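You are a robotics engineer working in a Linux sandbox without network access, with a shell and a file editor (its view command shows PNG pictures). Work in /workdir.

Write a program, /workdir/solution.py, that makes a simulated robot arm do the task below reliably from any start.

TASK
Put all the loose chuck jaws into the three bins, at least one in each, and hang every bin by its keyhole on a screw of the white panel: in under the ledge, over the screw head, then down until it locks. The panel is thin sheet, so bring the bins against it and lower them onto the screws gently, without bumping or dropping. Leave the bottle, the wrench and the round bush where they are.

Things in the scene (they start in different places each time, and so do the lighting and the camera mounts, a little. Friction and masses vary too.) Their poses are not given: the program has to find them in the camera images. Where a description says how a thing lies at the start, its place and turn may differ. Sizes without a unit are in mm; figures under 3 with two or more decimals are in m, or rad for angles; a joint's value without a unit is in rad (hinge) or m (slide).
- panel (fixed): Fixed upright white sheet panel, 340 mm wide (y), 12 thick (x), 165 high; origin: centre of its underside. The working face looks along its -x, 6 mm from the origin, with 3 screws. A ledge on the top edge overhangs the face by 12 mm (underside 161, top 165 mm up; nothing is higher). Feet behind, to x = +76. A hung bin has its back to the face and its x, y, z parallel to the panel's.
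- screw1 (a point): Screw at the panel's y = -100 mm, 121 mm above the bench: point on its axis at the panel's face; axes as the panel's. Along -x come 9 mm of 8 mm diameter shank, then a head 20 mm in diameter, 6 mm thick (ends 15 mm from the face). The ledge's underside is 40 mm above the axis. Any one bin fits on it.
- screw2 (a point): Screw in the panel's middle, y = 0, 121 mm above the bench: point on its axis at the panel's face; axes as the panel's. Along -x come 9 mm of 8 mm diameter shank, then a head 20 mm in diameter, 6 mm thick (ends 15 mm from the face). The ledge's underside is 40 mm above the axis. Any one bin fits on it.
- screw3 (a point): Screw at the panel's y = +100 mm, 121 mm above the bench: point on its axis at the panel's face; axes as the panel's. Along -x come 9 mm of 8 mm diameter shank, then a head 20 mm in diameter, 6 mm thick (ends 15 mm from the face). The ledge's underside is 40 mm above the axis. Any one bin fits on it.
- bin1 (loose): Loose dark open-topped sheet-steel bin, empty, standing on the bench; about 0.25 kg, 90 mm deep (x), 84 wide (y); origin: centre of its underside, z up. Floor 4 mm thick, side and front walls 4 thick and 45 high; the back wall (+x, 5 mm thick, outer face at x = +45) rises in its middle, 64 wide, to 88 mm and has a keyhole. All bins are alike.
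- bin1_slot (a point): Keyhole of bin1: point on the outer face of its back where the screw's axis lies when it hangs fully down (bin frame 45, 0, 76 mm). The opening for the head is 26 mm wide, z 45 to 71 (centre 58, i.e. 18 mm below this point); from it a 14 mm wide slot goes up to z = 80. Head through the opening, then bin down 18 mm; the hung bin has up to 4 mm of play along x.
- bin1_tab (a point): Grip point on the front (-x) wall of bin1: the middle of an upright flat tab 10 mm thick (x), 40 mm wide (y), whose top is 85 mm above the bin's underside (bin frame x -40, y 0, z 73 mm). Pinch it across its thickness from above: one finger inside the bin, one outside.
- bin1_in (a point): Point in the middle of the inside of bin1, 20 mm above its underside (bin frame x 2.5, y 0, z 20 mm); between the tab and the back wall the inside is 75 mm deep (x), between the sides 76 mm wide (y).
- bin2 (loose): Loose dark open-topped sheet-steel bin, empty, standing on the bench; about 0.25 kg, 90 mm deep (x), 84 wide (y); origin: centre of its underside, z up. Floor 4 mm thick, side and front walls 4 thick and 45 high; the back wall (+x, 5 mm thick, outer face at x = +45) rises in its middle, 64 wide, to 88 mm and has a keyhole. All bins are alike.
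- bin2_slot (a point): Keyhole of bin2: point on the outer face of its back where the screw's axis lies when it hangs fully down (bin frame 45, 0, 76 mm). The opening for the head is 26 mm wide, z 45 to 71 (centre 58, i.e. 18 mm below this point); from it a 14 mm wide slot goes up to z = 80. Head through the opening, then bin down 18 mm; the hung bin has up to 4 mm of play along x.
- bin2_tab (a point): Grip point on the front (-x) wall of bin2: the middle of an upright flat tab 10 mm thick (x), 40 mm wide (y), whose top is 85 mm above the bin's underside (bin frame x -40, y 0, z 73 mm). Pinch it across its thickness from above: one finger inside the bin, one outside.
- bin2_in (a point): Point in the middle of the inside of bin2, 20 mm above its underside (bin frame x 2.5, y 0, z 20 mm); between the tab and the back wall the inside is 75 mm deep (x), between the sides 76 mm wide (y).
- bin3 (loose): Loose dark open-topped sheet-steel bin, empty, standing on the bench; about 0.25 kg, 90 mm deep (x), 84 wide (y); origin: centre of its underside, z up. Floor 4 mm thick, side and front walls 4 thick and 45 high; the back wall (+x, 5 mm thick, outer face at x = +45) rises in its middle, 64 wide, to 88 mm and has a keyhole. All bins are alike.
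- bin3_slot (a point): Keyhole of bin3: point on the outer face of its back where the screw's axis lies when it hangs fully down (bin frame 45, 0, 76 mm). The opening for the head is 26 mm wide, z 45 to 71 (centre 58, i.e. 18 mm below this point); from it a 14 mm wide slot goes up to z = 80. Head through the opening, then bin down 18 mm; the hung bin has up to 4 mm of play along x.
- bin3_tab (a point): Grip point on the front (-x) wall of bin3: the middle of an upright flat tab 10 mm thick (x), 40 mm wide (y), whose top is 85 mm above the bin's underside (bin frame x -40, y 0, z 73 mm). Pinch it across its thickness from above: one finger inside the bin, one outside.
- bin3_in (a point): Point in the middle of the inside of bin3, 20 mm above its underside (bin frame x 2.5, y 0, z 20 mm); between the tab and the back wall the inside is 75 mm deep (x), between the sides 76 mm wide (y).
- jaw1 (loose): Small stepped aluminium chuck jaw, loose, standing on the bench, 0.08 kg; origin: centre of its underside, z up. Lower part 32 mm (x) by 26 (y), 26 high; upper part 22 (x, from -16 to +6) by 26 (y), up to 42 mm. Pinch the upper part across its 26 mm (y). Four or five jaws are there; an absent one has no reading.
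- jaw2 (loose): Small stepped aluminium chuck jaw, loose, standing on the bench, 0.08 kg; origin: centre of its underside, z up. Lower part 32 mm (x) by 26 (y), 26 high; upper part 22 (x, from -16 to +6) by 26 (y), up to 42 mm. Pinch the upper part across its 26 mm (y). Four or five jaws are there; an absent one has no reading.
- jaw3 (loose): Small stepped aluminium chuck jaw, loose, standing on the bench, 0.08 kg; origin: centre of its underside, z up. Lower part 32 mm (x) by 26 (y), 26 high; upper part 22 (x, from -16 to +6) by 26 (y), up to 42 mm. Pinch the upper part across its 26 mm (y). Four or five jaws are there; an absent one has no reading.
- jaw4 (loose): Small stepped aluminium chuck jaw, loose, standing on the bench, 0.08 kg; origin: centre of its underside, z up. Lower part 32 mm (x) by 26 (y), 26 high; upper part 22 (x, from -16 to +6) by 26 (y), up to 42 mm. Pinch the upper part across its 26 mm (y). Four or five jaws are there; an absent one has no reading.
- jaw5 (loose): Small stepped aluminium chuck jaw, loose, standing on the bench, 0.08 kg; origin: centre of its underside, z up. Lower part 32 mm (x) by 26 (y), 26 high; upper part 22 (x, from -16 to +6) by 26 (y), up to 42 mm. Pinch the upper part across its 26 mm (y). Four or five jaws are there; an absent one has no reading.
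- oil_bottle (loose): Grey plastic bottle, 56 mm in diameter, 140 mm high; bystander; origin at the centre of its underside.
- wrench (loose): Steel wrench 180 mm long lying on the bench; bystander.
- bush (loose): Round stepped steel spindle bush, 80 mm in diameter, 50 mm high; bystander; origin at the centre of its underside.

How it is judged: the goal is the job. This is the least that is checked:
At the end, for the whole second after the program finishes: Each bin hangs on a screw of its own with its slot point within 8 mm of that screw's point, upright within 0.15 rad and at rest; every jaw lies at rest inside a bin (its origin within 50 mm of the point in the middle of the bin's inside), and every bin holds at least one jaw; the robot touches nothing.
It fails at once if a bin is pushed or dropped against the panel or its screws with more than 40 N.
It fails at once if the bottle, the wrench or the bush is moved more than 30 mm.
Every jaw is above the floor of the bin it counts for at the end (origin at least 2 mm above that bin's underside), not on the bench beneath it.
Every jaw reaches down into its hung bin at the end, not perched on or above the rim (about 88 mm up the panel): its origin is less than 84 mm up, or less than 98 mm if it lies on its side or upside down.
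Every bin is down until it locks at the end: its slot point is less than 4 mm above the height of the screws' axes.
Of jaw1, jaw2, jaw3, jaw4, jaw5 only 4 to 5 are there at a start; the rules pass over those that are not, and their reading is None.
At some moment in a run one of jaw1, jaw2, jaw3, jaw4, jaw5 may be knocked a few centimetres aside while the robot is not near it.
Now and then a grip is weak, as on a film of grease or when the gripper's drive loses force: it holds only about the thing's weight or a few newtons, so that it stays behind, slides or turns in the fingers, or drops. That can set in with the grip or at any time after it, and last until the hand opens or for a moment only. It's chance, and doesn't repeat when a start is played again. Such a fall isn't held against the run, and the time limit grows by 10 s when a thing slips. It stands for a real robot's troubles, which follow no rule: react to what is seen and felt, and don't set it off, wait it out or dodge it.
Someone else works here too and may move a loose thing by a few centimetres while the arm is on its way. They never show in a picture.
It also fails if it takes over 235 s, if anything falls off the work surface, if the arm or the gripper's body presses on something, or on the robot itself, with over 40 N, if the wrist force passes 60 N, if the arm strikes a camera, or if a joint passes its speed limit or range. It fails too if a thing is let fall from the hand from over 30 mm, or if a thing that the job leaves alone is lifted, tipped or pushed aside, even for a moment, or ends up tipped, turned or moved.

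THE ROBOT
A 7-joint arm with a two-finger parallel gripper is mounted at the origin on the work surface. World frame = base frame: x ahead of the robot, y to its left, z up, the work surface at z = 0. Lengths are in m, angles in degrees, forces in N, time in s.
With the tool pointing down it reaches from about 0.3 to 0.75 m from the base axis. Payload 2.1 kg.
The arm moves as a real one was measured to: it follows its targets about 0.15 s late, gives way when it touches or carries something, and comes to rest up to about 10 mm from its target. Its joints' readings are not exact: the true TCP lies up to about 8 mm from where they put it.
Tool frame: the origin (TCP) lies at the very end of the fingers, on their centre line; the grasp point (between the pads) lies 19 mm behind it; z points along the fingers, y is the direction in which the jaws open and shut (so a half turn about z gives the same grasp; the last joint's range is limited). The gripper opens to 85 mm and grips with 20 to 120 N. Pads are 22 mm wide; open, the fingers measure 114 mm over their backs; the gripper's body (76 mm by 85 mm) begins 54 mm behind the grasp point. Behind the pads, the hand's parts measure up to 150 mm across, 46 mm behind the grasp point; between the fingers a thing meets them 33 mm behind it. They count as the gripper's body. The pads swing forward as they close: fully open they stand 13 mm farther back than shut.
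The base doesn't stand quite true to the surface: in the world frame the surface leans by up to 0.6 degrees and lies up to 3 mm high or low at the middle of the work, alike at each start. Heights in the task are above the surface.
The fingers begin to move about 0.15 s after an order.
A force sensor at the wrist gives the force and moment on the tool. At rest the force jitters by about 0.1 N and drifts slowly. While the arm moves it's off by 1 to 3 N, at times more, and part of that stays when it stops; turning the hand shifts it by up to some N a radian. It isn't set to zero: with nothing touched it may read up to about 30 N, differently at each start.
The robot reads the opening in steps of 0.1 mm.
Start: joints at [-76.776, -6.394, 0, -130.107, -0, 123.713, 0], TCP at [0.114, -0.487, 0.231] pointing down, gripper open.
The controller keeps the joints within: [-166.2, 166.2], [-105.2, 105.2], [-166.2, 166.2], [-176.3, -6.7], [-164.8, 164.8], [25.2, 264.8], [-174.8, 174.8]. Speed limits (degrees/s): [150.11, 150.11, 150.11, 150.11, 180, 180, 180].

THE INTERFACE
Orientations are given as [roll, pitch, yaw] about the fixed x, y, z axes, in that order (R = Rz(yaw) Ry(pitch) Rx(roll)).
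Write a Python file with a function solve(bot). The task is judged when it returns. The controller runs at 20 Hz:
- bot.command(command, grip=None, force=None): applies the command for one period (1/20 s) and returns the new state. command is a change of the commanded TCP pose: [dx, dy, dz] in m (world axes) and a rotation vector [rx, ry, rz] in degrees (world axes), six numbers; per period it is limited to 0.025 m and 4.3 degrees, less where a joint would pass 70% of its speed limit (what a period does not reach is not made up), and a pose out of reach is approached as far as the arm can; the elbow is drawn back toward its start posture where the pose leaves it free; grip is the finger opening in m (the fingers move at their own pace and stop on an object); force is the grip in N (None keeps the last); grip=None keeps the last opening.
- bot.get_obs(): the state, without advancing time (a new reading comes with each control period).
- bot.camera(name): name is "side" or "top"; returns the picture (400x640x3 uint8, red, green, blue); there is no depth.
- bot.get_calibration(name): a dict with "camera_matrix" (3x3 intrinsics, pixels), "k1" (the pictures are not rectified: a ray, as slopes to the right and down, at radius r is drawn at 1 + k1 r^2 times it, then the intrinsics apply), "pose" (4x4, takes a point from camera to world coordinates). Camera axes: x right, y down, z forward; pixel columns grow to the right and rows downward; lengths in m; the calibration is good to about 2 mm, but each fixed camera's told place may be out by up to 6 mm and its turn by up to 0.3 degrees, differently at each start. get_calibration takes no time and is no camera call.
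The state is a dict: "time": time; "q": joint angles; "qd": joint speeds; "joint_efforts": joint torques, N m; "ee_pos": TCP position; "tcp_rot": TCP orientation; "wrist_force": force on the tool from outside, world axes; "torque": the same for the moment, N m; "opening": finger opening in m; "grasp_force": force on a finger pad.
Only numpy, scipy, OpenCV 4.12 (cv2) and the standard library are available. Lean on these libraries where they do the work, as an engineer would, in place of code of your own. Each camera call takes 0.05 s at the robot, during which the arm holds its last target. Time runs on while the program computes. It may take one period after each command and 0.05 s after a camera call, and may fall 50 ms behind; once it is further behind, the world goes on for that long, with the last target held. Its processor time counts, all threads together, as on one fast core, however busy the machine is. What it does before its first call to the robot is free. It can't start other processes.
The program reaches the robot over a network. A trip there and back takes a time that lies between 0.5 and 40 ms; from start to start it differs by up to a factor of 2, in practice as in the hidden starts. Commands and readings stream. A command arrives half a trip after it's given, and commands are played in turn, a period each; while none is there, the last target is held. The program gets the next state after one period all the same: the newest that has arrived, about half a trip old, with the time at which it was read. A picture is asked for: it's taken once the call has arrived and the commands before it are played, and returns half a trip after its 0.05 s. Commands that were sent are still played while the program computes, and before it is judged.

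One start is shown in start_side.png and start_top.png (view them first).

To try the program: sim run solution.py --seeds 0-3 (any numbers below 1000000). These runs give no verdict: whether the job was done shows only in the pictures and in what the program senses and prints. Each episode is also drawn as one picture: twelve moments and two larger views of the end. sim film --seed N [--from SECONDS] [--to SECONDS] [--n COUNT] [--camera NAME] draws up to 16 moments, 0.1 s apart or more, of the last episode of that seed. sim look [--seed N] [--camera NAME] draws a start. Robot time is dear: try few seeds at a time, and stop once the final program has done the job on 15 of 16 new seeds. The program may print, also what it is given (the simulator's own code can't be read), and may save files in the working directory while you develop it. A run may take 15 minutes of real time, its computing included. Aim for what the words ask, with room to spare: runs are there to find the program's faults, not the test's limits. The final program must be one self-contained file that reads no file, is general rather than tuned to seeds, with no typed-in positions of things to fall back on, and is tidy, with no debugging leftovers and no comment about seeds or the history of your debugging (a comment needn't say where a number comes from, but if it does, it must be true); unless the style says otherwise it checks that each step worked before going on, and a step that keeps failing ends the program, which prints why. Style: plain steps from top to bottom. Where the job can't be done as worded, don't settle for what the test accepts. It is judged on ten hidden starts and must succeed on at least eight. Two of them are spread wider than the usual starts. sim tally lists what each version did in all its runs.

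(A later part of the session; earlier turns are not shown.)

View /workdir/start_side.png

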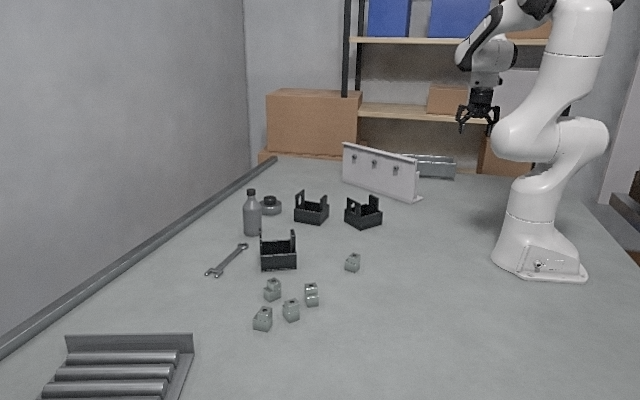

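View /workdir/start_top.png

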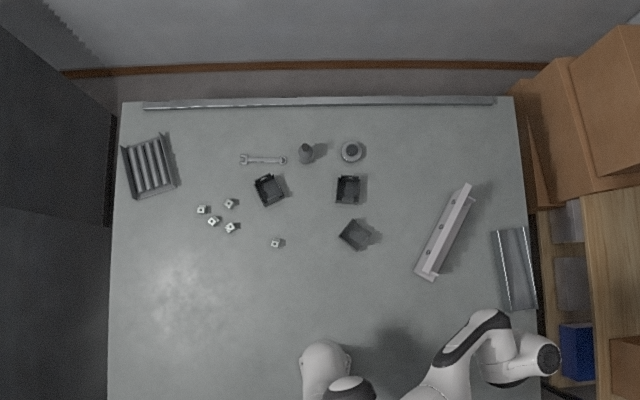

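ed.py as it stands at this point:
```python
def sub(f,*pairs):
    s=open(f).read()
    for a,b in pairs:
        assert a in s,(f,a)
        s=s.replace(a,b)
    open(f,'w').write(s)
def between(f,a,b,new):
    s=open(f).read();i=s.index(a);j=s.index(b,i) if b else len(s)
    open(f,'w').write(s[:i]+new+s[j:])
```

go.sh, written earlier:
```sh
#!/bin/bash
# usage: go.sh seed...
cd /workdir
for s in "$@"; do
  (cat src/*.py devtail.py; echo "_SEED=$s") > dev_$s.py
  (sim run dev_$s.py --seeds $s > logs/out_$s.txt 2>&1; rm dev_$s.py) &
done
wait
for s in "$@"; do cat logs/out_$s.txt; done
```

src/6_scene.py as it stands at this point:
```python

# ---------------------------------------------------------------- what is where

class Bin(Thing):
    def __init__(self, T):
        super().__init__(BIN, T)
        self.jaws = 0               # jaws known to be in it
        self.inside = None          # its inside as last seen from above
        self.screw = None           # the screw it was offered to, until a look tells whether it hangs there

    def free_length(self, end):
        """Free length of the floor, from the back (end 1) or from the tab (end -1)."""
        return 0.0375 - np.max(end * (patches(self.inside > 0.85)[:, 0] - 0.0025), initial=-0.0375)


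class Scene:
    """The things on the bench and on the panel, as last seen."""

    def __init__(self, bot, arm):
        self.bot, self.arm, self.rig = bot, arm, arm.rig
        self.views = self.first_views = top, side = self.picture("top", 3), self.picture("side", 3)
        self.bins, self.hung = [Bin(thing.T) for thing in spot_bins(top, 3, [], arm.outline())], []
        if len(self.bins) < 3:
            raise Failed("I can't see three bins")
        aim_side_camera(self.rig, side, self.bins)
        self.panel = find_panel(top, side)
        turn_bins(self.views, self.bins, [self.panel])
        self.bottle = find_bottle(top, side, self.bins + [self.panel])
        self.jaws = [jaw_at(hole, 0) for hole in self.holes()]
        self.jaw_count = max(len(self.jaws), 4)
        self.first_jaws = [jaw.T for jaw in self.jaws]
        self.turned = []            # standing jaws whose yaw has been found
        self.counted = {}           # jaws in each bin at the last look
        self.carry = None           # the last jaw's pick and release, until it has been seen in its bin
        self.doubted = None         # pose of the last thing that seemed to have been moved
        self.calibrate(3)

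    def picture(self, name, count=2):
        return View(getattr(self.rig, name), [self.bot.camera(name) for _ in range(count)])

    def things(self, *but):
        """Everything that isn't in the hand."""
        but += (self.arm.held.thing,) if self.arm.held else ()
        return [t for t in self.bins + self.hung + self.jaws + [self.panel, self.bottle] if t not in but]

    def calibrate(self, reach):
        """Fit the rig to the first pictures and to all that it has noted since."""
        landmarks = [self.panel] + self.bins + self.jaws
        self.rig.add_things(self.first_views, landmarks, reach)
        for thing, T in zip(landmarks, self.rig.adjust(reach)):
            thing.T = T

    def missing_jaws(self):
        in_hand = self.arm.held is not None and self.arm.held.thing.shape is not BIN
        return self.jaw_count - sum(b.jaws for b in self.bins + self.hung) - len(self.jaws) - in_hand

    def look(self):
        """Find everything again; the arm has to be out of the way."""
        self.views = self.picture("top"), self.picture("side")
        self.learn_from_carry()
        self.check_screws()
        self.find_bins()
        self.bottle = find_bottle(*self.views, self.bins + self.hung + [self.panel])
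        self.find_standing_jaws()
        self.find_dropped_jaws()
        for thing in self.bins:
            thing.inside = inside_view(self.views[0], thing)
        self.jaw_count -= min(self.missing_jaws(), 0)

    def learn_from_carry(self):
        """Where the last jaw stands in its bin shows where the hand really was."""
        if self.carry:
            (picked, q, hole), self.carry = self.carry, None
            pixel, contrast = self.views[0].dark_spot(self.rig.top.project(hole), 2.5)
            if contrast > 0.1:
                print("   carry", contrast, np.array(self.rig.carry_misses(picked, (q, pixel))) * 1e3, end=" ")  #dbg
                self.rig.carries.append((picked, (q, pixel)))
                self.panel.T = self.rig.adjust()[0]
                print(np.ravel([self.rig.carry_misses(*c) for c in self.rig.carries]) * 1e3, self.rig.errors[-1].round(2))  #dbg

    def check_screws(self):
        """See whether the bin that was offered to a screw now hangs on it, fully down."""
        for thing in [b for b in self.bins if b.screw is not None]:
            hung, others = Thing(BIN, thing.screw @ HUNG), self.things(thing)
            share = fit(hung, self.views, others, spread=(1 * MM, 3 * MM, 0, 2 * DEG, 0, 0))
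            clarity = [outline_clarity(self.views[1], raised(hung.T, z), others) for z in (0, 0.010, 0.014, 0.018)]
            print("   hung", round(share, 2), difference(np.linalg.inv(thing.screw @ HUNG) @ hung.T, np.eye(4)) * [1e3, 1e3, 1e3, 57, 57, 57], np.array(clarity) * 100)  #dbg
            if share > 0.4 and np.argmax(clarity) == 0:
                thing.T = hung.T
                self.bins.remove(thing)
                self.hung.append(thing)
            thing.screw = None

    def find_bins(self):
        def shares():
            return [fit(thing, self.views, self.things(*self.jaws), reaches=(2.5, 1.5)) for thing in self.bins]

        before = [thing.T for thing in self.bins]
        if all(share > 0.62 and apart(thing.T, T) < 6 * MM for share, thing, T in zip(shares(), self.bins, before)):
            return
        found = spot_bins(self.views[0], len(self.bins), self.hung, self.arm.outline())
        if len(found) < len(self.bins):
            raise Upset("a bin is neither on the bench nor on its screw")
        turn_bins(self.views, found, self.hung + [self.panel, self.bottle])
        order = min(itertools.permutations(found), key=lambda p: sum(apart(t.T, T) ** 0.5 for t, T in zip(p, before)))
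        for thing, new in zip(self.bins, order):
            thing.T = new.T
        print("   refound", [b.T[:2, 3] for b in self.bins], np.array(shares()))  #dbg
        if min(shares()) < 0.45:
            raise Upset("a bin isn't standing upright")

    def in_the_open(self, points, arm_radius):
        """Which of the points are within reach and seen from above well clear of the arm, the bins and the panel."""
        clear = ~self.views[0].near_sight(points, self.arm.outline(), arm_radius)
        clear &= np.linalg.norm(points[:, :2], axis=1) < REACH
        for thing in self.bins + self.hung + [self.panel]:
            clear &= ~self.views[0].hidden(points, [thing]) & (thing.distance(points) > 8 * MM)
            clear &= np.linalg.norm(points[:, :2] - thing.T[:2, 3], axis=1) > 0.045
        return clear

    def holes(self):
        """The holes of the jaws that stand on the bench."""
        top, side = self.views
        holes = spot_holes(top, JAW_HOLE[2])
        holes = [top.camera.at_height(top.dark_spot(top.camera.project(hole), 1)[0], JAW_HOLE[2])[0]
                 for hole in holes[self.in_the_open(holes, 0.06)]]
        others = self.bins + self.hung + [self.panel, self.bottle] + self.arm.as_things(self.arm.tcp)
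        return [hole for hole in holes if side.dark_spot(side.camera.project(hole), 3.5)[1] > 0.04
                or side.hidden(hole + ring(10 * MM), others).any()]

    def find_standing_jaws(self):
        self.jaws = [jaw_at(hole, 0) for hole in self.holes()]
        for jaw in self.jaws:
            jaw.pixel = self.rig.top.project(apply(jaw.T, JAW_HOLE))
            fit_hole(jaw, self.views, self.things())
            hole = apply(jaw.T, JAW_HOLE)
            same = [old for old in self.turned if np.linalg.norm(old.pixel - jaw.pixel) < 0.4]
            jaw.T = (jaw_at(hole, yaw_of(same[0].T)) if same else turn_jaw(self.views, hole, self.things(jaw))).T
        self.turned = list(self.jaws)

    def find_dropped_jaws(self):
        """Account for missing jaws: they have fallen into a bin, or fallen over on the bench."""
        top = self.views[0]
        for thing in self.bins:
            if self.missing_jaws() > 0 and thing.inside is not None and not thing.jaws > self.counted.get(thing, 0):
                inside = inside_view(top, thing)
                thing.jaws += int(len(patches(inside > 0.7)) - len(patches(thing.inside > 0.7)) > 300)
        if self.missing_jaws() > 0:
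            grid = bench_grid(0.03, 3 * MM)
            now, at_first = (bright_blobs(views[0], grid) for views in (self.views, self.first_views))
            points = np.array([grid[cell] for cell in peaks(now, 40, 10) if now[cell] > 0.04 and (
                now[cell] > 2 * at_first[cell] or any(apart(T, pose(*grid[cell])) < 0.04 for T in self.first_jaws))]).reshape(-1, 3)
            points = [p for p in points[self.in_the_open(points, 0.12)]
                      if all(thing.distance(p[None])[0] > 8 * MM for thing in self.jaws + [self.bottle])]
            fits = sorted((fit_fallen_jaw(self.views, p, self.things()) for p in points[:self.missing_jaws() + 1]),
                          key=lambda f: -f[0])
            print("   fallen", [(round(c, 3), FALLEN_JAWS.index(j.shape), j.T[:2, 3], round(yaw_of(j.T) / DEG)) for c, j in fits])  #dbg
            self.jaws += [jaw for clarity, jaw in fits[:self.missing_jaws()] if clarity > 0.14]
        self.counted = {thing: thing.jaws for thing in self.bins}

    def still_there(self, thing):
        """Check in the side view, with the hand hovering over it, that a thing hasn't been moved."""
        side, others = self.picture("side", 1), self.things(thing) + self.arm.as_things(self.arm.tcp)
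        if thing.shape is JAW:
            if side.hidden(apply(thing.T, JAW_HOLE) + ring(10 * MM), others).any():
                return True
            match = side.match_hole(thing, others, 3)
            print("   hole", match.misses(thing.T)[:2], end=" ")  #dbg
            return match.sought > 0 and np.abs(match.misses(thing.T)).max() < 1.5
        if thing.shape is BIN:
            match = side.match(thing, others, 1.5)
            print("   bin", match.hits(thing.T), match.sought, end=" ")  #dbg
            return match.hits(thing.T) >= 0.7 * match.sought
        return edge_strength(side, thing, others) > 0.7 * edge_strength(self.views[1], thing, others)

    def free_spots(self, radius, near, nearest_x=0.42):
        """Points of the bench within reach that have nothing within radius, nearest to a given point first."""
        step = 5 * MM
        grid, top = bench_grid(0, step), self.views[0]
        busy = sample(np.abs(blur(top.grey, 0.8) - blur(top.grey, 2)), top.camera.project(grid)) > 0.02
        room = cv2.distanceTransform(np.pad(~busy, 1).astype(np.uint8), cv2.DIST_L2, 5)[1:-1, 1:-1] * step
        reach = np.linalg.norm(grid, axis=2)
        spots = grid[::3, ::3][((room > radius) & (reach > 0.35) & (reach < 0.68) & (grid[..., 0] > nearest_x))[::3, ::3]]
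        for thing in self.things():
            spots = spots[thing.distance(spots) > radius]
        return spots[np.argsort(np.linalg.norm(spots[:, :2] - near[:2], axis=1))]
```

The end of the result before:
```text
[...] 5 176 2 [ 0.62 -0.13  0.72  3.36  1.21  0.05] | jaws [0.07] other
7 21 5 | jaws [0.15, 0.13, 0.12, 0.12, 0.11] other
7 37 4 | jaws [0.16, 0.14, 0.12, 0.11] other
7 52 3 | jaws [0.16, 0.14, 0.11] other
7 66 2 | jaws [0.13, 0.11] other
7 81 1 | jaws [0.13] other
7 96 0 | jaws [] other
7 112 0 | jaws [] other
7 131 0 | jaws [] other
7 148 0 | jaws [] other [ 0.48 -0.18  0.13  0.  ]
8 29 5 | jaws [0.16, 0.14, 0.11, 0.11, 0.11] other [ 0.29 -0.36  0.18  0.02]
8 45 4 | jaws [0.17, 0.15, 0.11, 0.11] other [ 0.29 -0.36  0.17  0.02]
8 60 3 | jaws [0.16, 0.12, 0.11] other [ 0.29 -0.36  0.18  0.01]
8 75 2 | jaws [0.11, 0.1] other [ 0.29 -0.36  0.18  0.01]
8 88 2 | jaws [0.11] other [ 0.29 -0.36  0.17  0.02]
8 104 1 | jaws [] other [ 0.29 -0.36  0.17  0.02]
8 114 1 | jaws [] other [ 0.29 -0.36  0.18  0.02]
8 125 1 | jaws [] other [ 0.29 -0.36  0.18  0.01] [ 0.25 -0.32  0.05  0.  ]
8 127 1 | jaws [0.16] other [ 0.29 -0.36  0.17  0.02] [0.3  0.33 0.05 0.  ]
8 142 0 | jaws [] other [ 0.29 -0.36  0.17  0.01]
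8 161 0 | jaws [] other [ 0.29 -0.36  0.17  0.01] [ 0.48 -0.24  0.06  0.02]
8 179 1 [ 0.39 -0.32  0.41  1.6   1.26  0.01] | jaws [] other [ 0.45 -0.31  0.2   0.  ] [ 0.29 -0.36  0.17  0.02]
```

```bash
cd /workdir; python3 - <<'E'
from ed import *
sub('src/6_scene.py',("(thing.distance(points) > 8 * MM)","(thing.distance(points) > (8 if thing in self.bins else 22) * MM)"))
E
(EXTRA=tiptail.py VARS='_TIPS=[(0,1),(1,1)]' ./go.sh 2 > logs/tip.txt &  ./go.sh 5 6 9; wait; cat logs/tip.txt)
```

```text
seed 5: ran (144.07 s, 6.57 s of it while the program computed)
  peaks (forces smoothed over 0.04 s; joint_speed as a share of its limit): {'wrist_N': 11.83, 'joint_speed': 0.61}; upsets: ['jaw5 knocked at 48.5 s']
  printed:
    calib [ 0.3 -0.  -0.3  0.3 -0.1 -0.6 -0.3 -0.2 -0.9  0.2  0.4  0.5 -0.2 -0.2 -0.6 -0.2  1.3 -0.2 -1.1 -0.1 -0.3 -0.  -0.2] [-0.04 -0.01  0.14] [-0.2   0.05 -0.06 -0.16 -0.03  0.05 -0.06  0.2   0.29]
    21.2 jaw [0.62 0.28] -30 26 to [0.56 0.15] 1 [(0, 75, 75), (0, 75, 75), (0, 75, 75)]
       hole [-0.07 -0.14]    picked 25.1 [0.07 0.36 0.95]
       bin 125 127    placed True 0.0 True
       carry 0.24678820371627808 [-1.53  0.45] [-0.83  0.6 ] -0.6
    35.8 jaw [0.44 0.2 ] 176 26 to [0.56 0.15] -1 [(1, 11, 41), (0, 75, 75), (0, 75, 75)]
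       hole [ 0.06 -0.06]    picked 25.1 [0.42 0.33 0.85]
       bin 125 127    placed True 1.0 True
       carry 0.2832110524177551 [ 0.06 -0.21] [-0.79  0.62  0.1  -0.15] -0.64
    50.2 jaw [0.55 0.4 ] -124 26 to [0.64 0.03] 1 [(2, 11, 14), (0, 75, 75), (0, 75, 75)]
       hole [-0.14 -0.08]    picked 25.1 [0.62 0.34 1.08]
       bin 113 127    placed True 0.2 True
       carry 0.22760510444641113 [1.05 1.  ] [-0.9   0.51 -0.03 -0.43  0.25  0.63] -0.37
    66.0 jaw [0.5 0.3] 93 26 to [ 0.54 -0.06] 1 [(2, 12, 14), (0, 75, 75), (1, 9, 40)]
       hole [-0.08 -0.07]    picked 25.1 [0.78 0.18 1.09]
       bin 145 146    placed True 0.4 True
       carry 0.2082444429397583 [0.58 0.53] [-0.85  0.51  0.   -0.46  0.11  0.43  0.37  0.33] -0.3
    80.5 bin [0.64 0.04] -150 to [ 0.43 -0.21]
       bin 109 129    picked 8.6 [ 0.18  0.15 -0.15]
       held 0.62 [0.37 0.   0.37] [76. 68. 62. 59. 52. 45. 43. 47. 51. 55. 57. 57. 57.]
       before [-21.06   0.05  -0.2 ]   in [ 2.   -0.53 -0.  ]   down [  1.53   2.11 -18.8 ] 5.4
       hung 0.7 [ 2.65 -0.08 -0.    0.49 -0.    0.  ] [7.01 5.87 3.99 3.69]
    98.3 bin [ 0.54 -0.06] 72 to [ 0.62 -0.16]
       shift [ 0.54 -0.06] [0.45 0.06 0.  ] 5 0.012
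       bin 151 152    picked 3.3 [ 0.65 -0.38  0.79]
    107.4 bin [0.45 0.06] 73 to [ 0.52 -0.18]
       bin 161 170    picked 8.6 [0.56 0.71 0.5 ]
       held 0.74 [-0.15  0.   -0.25] [85. 65. 60. 59. 57. 53. 48. 52. 57. 59. 59. 59. 57.]
       before [-20.5   -0.43  -0.15]   in [ 1.61  0.35 -0.45]   down [  0.19   0.97 -17.11] 4.8
       hung 0.9 [ 1.8   2.19 -0.    0.88  0.    0.  ] [8.43 6.07 4.39 4.42]
    124.8 bin [0.56 0.15] -56 to [ 0.62 -0.16]
       bin 177 182    picked 8.6 [0.86 0.32 0.71]
       held 0.74 [-1.35  0.    0.24] [59. 54. 56. 56. 56. 48. 46. 50. 55. 57. 58. 58. 56.]
       before [-21.     0.27  -0.47]   in [ 1.73  0.88 -0.12]   down [  0.54   1.42 -17.53] 5.7
       hung 0.8 [ 1.77  2.19  0.    0.07 -0.    0.  ] [5.74 7.64 4.19 3.99]
       refound [array([ 0.61, -0.12])] [0.45]
    141.7 bin [ 0.61 -0.12] -77 to [ 0.62 -0.16]
    Stopped: a bin is in the way and can't be moved
seed 5 drawn, picture: /workdir/pics/film_29_5.png
1 run
seed 6: ran (144.86 s, 6.37 s of it while the program computed)
  peaks (forces smoothed over 0.04 s; joint_speed as a share of its limit): {'wrist_N': 11.5, 'joint_speed': 0.6}; upsets: ['jaw1 knocked at 20.7 s']
  printed:
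    calib [ 0.  -0.2 -0.9  0.5 -0.5  0.7  0.4 -0.5  0.4 -0.7 -0.8  0.   0.3 -0.1 -0.1 -0.2  1.4 -0.2 -0.8  0.   0.1 -0.  -0.1] [-0.19  0.04  0.21] [-0.06 -0.04 -0.01 -0.05 -0.03  0.17  0.08 -0.01 -0.02]
    21.6 jaw [0.63 0.27] 133 26 to [0.69 0.15] -1 [(0, 75, 75), (0, 75, 75), (0, 75, 75)]
       hole [ 0.01 -0.06]    picked 25.1 [ 0.4  -0.29  0.96]
       bin 162 170    placed True -0.1 True
       carry 0.2543657422065735 [-1.01 -0.25] [-0.54 -0.16] 0.14
    36.5 jaw [0.39 0.33] -110 26 to [0.69 0.15] 1 [(0, 75, 75), (0, 75, 75), (1, 41, 2)]
       hole [0.   0.04]    picked 25.1 [0.36 0.56 0.88]
       bin 167 181    placed True 0.4 True
       carry 0.261788010597229 [1.07 2.17] [-0.41 -0.01  0.9   1.24] 0.04
    52.2 jaw [0.52 0.33] 117 26 to [ 0.65 -0.1 ] -1 [(0, 75, 75), (0, 75, 75), (2, 5, 2)]
       hole [0.1  0.12]    picked 25.1 [0.55 0.13 1.11]
       bin 149 150    placed True 0.2 True
       carry 0.22710943222045898 [-0.1   0.06] [-0.43 -0.    0.92  1.2  -0.04  0.02] 0.01
    67.5 jaw [0.51 0.37] 137 26 to [0.56 0.11] 1 [(1, 40, 2), (0, 75, 75), (2, 5, 2)]
       hole [-0.    0.08]    picked 25.1 [0.41 0.37 1.08]
       bin 160 162    placed True 0.1 True
       carry 0.23662137985229492 [-1.15  0.7 ] [-0.45  0.09  0.94  1.1   0.34  0.01 -0.71  0.68] -0.2
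    82.5 bin [ 0.65 -0.1 ] -121 to [ 0.61 -0.23]
       bin 153 153    picked 8.5 [1.2  0.13 1.29]
       held 0.8 [1.03 0.   0.29] [75. 76. 76. 65. 48. 37. 31. 29. 26. 26. 26. 24. 22.]
       before [-21.37  -0.06  -0.22]   in [0.87 0.71 0.21]   down [ -0.34   1.96 -17.28] 5.4
       hung 0.78 [-0.25  1.3   0.    0.74 -0.   -0.  ] [8.26 5.46 4.23 2.98]
    99.1 bin [0.56 0.11] 54 to [ 0.51 -0.23]
       bin 179 180    picked 8.6 [0.43 0.1  0.34]
    105.0 UPSET 0.009709 9.087027758359909 Starting again: the grip gave way
    108.7 bin [0.56 0.11] 54 to [ 0.51 -0.23]
       bin 178 180    picked 8.6 [-0.64  0.11  0.07]
       held 0.92 [-0.08  0.    0.04] [79. 79. 73. 55. 39. 28. 27. 27. 28. 25. 24. 21. 18.]
       before [-21.02  -0.51   0.3 ]   in [ 0.45 -0.38 -0.68]   down [ -1.13   1.69 -17.98] 5.7
       hung 0.6 [-0.29  3.48  0.    3.17  0.   -0.  ] [5.76 4.37 3.19 1.83]
    125.8 bin [0.69 0.15] -86 to [ 0.41 -0.22]
       bin 170 181    picked 8.6 [-0.09  0.28 -0.24]
       held 0.84 [ 1.42 -0.   -0.08] [73. 73. 63. 46. 33. 25. 22. 26. 26. 27. 25. 21. 17.]
       before [-21.14  -0.51   0.5 ]   in [ 0.2   0.02 -0.06]   down [ -1.01   2.28 -18.84] 5.9
       hung 0.53 [ 0.19  1.3  -0.    1.73 -0.   -0.  ] [4.67 3.42 3.02 3.31]
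    Done: three bins hang on the panel, with [1, 1, 2] jaws in them.
seed 6 drawn, picture: /workdir/pics/film_32_6.png
1 run
seed 9: ran (95.15 s, 5.84 s of it while the program computed)
  peaks (forces smoothed over 0.04 s; joint_speed as a share of its limit): {'wrist_N': 15.93, 'joint_speed': 0.58}; upsets: ['bin1 was moved 22 mm at 2.9 s', 'jaw5 knocked at 33.8 s']
  printed:
    calib [ 0.2  0.6 -0.6 -0.8  0.2 -0.6  0.3 -1.7 -1.2  1.1  0.8  0.8  0.2 -0.1 -0.3  0.   1.8  0.  -0.5 -0.  -0.2 -0.1 -0.4] [-0.02  0.08  0.1 ] [ 2.42  0.45  8.29  0.06  0.2  -0.1   0.08  0.04 -0.  ]
       refound [array([0.49, 0.06]), array([ 0.5 , -0.12]), array([ 0.63, -0.02])] [0.78 0.93 0.98]
    20.1 jaw [0.47 0.26] 117 26 to [ 0.63 -0.02] -1 [(0, 75, 75), (0, 75, 75), (0, 75, 75)]
       hole [ 0.17 -0.05]    picked 25.4 [ 0.41 -0.08  0.67]
       bin 171 171    placed True -2.8 True
    35.9 jaw [0.46 0.33] 0 26 to [ 0.63 -0.02] 1 [(0, 75, 75), (0, 75, 75), (1, 42, 12)]
       hole [ 0.02 -0.03]    picked 25.1 [0.29 0.23 0.69]
    41.8 UPSET 0.024738000000000003 46.54096841812134 Starting again: the grip gave way
    46.3 jaw [0.46 0.33] 0 26 to [ 0.63 -0.02] 1 [(0, 75, 75), (0, 75, 75), (1, 42, 12)]
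       hole [-0.04 -0.01]    picked 25.1 [0.81 0.27 1.04]
       bin 163 163    placed True 0.2 True
       carry 0.20238912105560303 [-1.8   0.93] [-0.17  0.42] -0.69
    60.6 jaw [0.52 0.15] 60 26 to [0.49 0.06] 1 [(0, 75, 75), (0, 75, 75), (2, 14, 12)]
       hole [ 0.08 -0.14]    picked 25.1 [0.41 0.17 0.8 ]
       bin 133 136    placed True 0.8 True
       carry 0.1971016526222229 [1.15 0.05] [-0.4   0.31  0.56  0.02] -0.46
    74.3 jaw [0.58 0.4 ] 67 26 to [0.49 0.06] -1 [(1, 13, 40), (0, 75, 75), (2, 14, 12)]
       hole [ 0.14 -0.08]    picked 25.1 [ 0.9  -0.32  0.85]
       bin 135 137    placed True -0.0 True
       carry 0.3515095114707947 [ 0.35 -0.24] [-0.32  0.34  0.69  0.03  0.22 -0.06] -0.53
       fallen [(np.float64(0.115), 0, array([ 0.47, -0.45]), 49), (np.float64(0.115), 1, array([ 0.45, -0.45]), 165)]
       trouble a jaw is nowhere to be seen
       fallen []
       trouble a jaw is nowhere to be seen
    Stopped: a jaw is nowhere to be seen
seed 9 drawn, picture: /workdir/pics/film_31_9.png
1 run
seed 2: ran (164.57 s, 6.39 s of it while the program computed)
  peaks (forces smoothed over 0.04 s; joint_speed as a share of its limit): {'wrist_N': 7.07, 'joint_speed': 0.66}; upsets: ['bin1 was moved 19 mm at 8.2 s', 'jaw5 knocked at 46.0 s']
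  printed:
    calib [ 0.3  0.6 -0.8 -0.7 -0.   0.2  0.9 -1.1 -0.9  0.2  0.9 -0.2 -0.5 -0.1 -0.3 -0.1  1.3 -0.  -0.4  0.2  0.2  0.  -0.1] [-0.09 -0.02  0.28] [ 0.26 -0.26 -0.02 -0.06  0.04  0.05 -0.11  0.25 -0.02]
       refound [array([ 0.53, -0.03]), array([0.63, 0.19]), array([0.44, 0.11])] [0.98 0.92 0.88]
       hole [0.06 0.12]    picked 25.1 [ 0.88 -0.22  0.99]
       hole [-0.07  0.18]    picked 25.1 [-1.57 -7.16 -1.1 ]
       fallen [(np.float64(0.307), 2, array([0.59, 0.42]), 37)]
    46.0 jaw [0.39 0.24] -130 26 to [ 0.53 -0.03] 1 [(0, 75, 75), (0, 75, 75), (0, 75, 75)]
       hole [-0.06 -0.1 ]    RESYNC [ 0.    0.    0.   -0.01 -0.04  0.  ]
       picked 25.1 [0.57 0.15 1.3 ]
       bin 135 135    placed True 0.6 True
       carry 0.2415720820426941 [-1.08  0.27] [-0.28 -0.01] -0.47
       fallen [(np.float64(0.31), 2, array([0.59, 0.42]), 37)]
    61.3 jaw [0.49 0.36] 33 26 to [ 0.53 -0.03] -1 [(1, 12, 39), (0, 75, 75), (0, 75, 75)]
       hole [-0.11  0.38]    picked 25.3 [ 1.06 -0.3   0.62]
       bin 138 138    placed True -0.7 True
       carry 0.2813754975795746 [0.79 1.6 ] [-0.42 -0.18  0.68  1.36] -0.49
       fallen [(np.float64(0.307), 2, array([0.59, 0.42]), 37)]
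    76.5 jaw [0.4  0.35] -130 26 to [0.44 0.11] -1 [(2, 12, 14), (0, 75, 75), (0, 75, 75)]
       hole [-0.06  0.04]    picked 25.1 [0.17 0.83 0.92]
       bin 138 138    placed True 0.3 True
       carry 0.27357298135757446 [-1.01  1.31] [-0.58 -0.23  0.53  1.3  -0.99  1.08] -0.44
       fallen [(np.float64(0.307), 2, array([0.59, 0.42]), 37)]
    91.5 jaw [0.59 0.42] 37 26 to [0.63 0.19] -1 [(2, 12, 14), (0, 75, 75), (1, 40, 4)]
       picked 30.2 [-0.46 -0.35  0.73]
       bin 160 160    placed True -0.2 True
    107.3 bin [ 0.53 -0.03] -113 to [ 0.35 -0.33]
       bin 147 147    picked 8.6 [0.71 0.01 0.42]
       held 0.8 [0.66 0.   0.09] [74. 74. 67. 42. 27. 29. 30. 31. 29. 26. 22. 21. 20.]
       before [-22.3   -0.95  -0.41]   in [ 0.09 -0.3  -0.51]   down [ -2.48   0.67 -18.02] 6.3
       hung 0.84 [ 0.8   0.57  0.    1.25 -0.   -0.  ] [7.97 2.68 1.38 0.89]
    124.3 bin [0.44 0.11] -33 to [ 0.44 -0.38]
       bin 193 193    picked 8.6 [0.21 0.06 0.46]
       held 0.8 [0.   0.   0.15] [82. 82. 81. 59. 30. 20. 21. 21. 20. 23. 25. 29. 33.]
       before [-21.36  -0.87  -1.13]   in [ 0.1  -1.03 -0.89]   down [ -2.16   0.3  -17.69] 4.9
       hung 0.88 [ 1.03 -0.08 -0.   -0.44 -0.    0.  ] [9.33 2.71 1.24 1.24]
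    142.5 bin [0.63 0.19] 150 to [ 0.52 -0.43]
       bin 170 170    picked 8.6 [-0.01 -0.04 -0.51]
       held 0.95 [ 1.53  0.   -0.14] [90. 90. 87. 70. 40. 18.  9. 13. 18. 20. 23. 22. 22.]
       before [-21.1   -0.49   0.4 ]   in [ 0.07 -0.2  -0.25]   down [ -1.73   0.07 -18.44] 5.4
       hung 0.9 [ 0.37 -0.08  0.    0.27 -0.   -0.  ] [9.28 4.28 1.61 0.88]
    Done: three bins hang on the panel, with [2, 1, 1] jaws in them.
seed 2 drawn, picture: /workdir/pics/film_30_2.png
1 run
```

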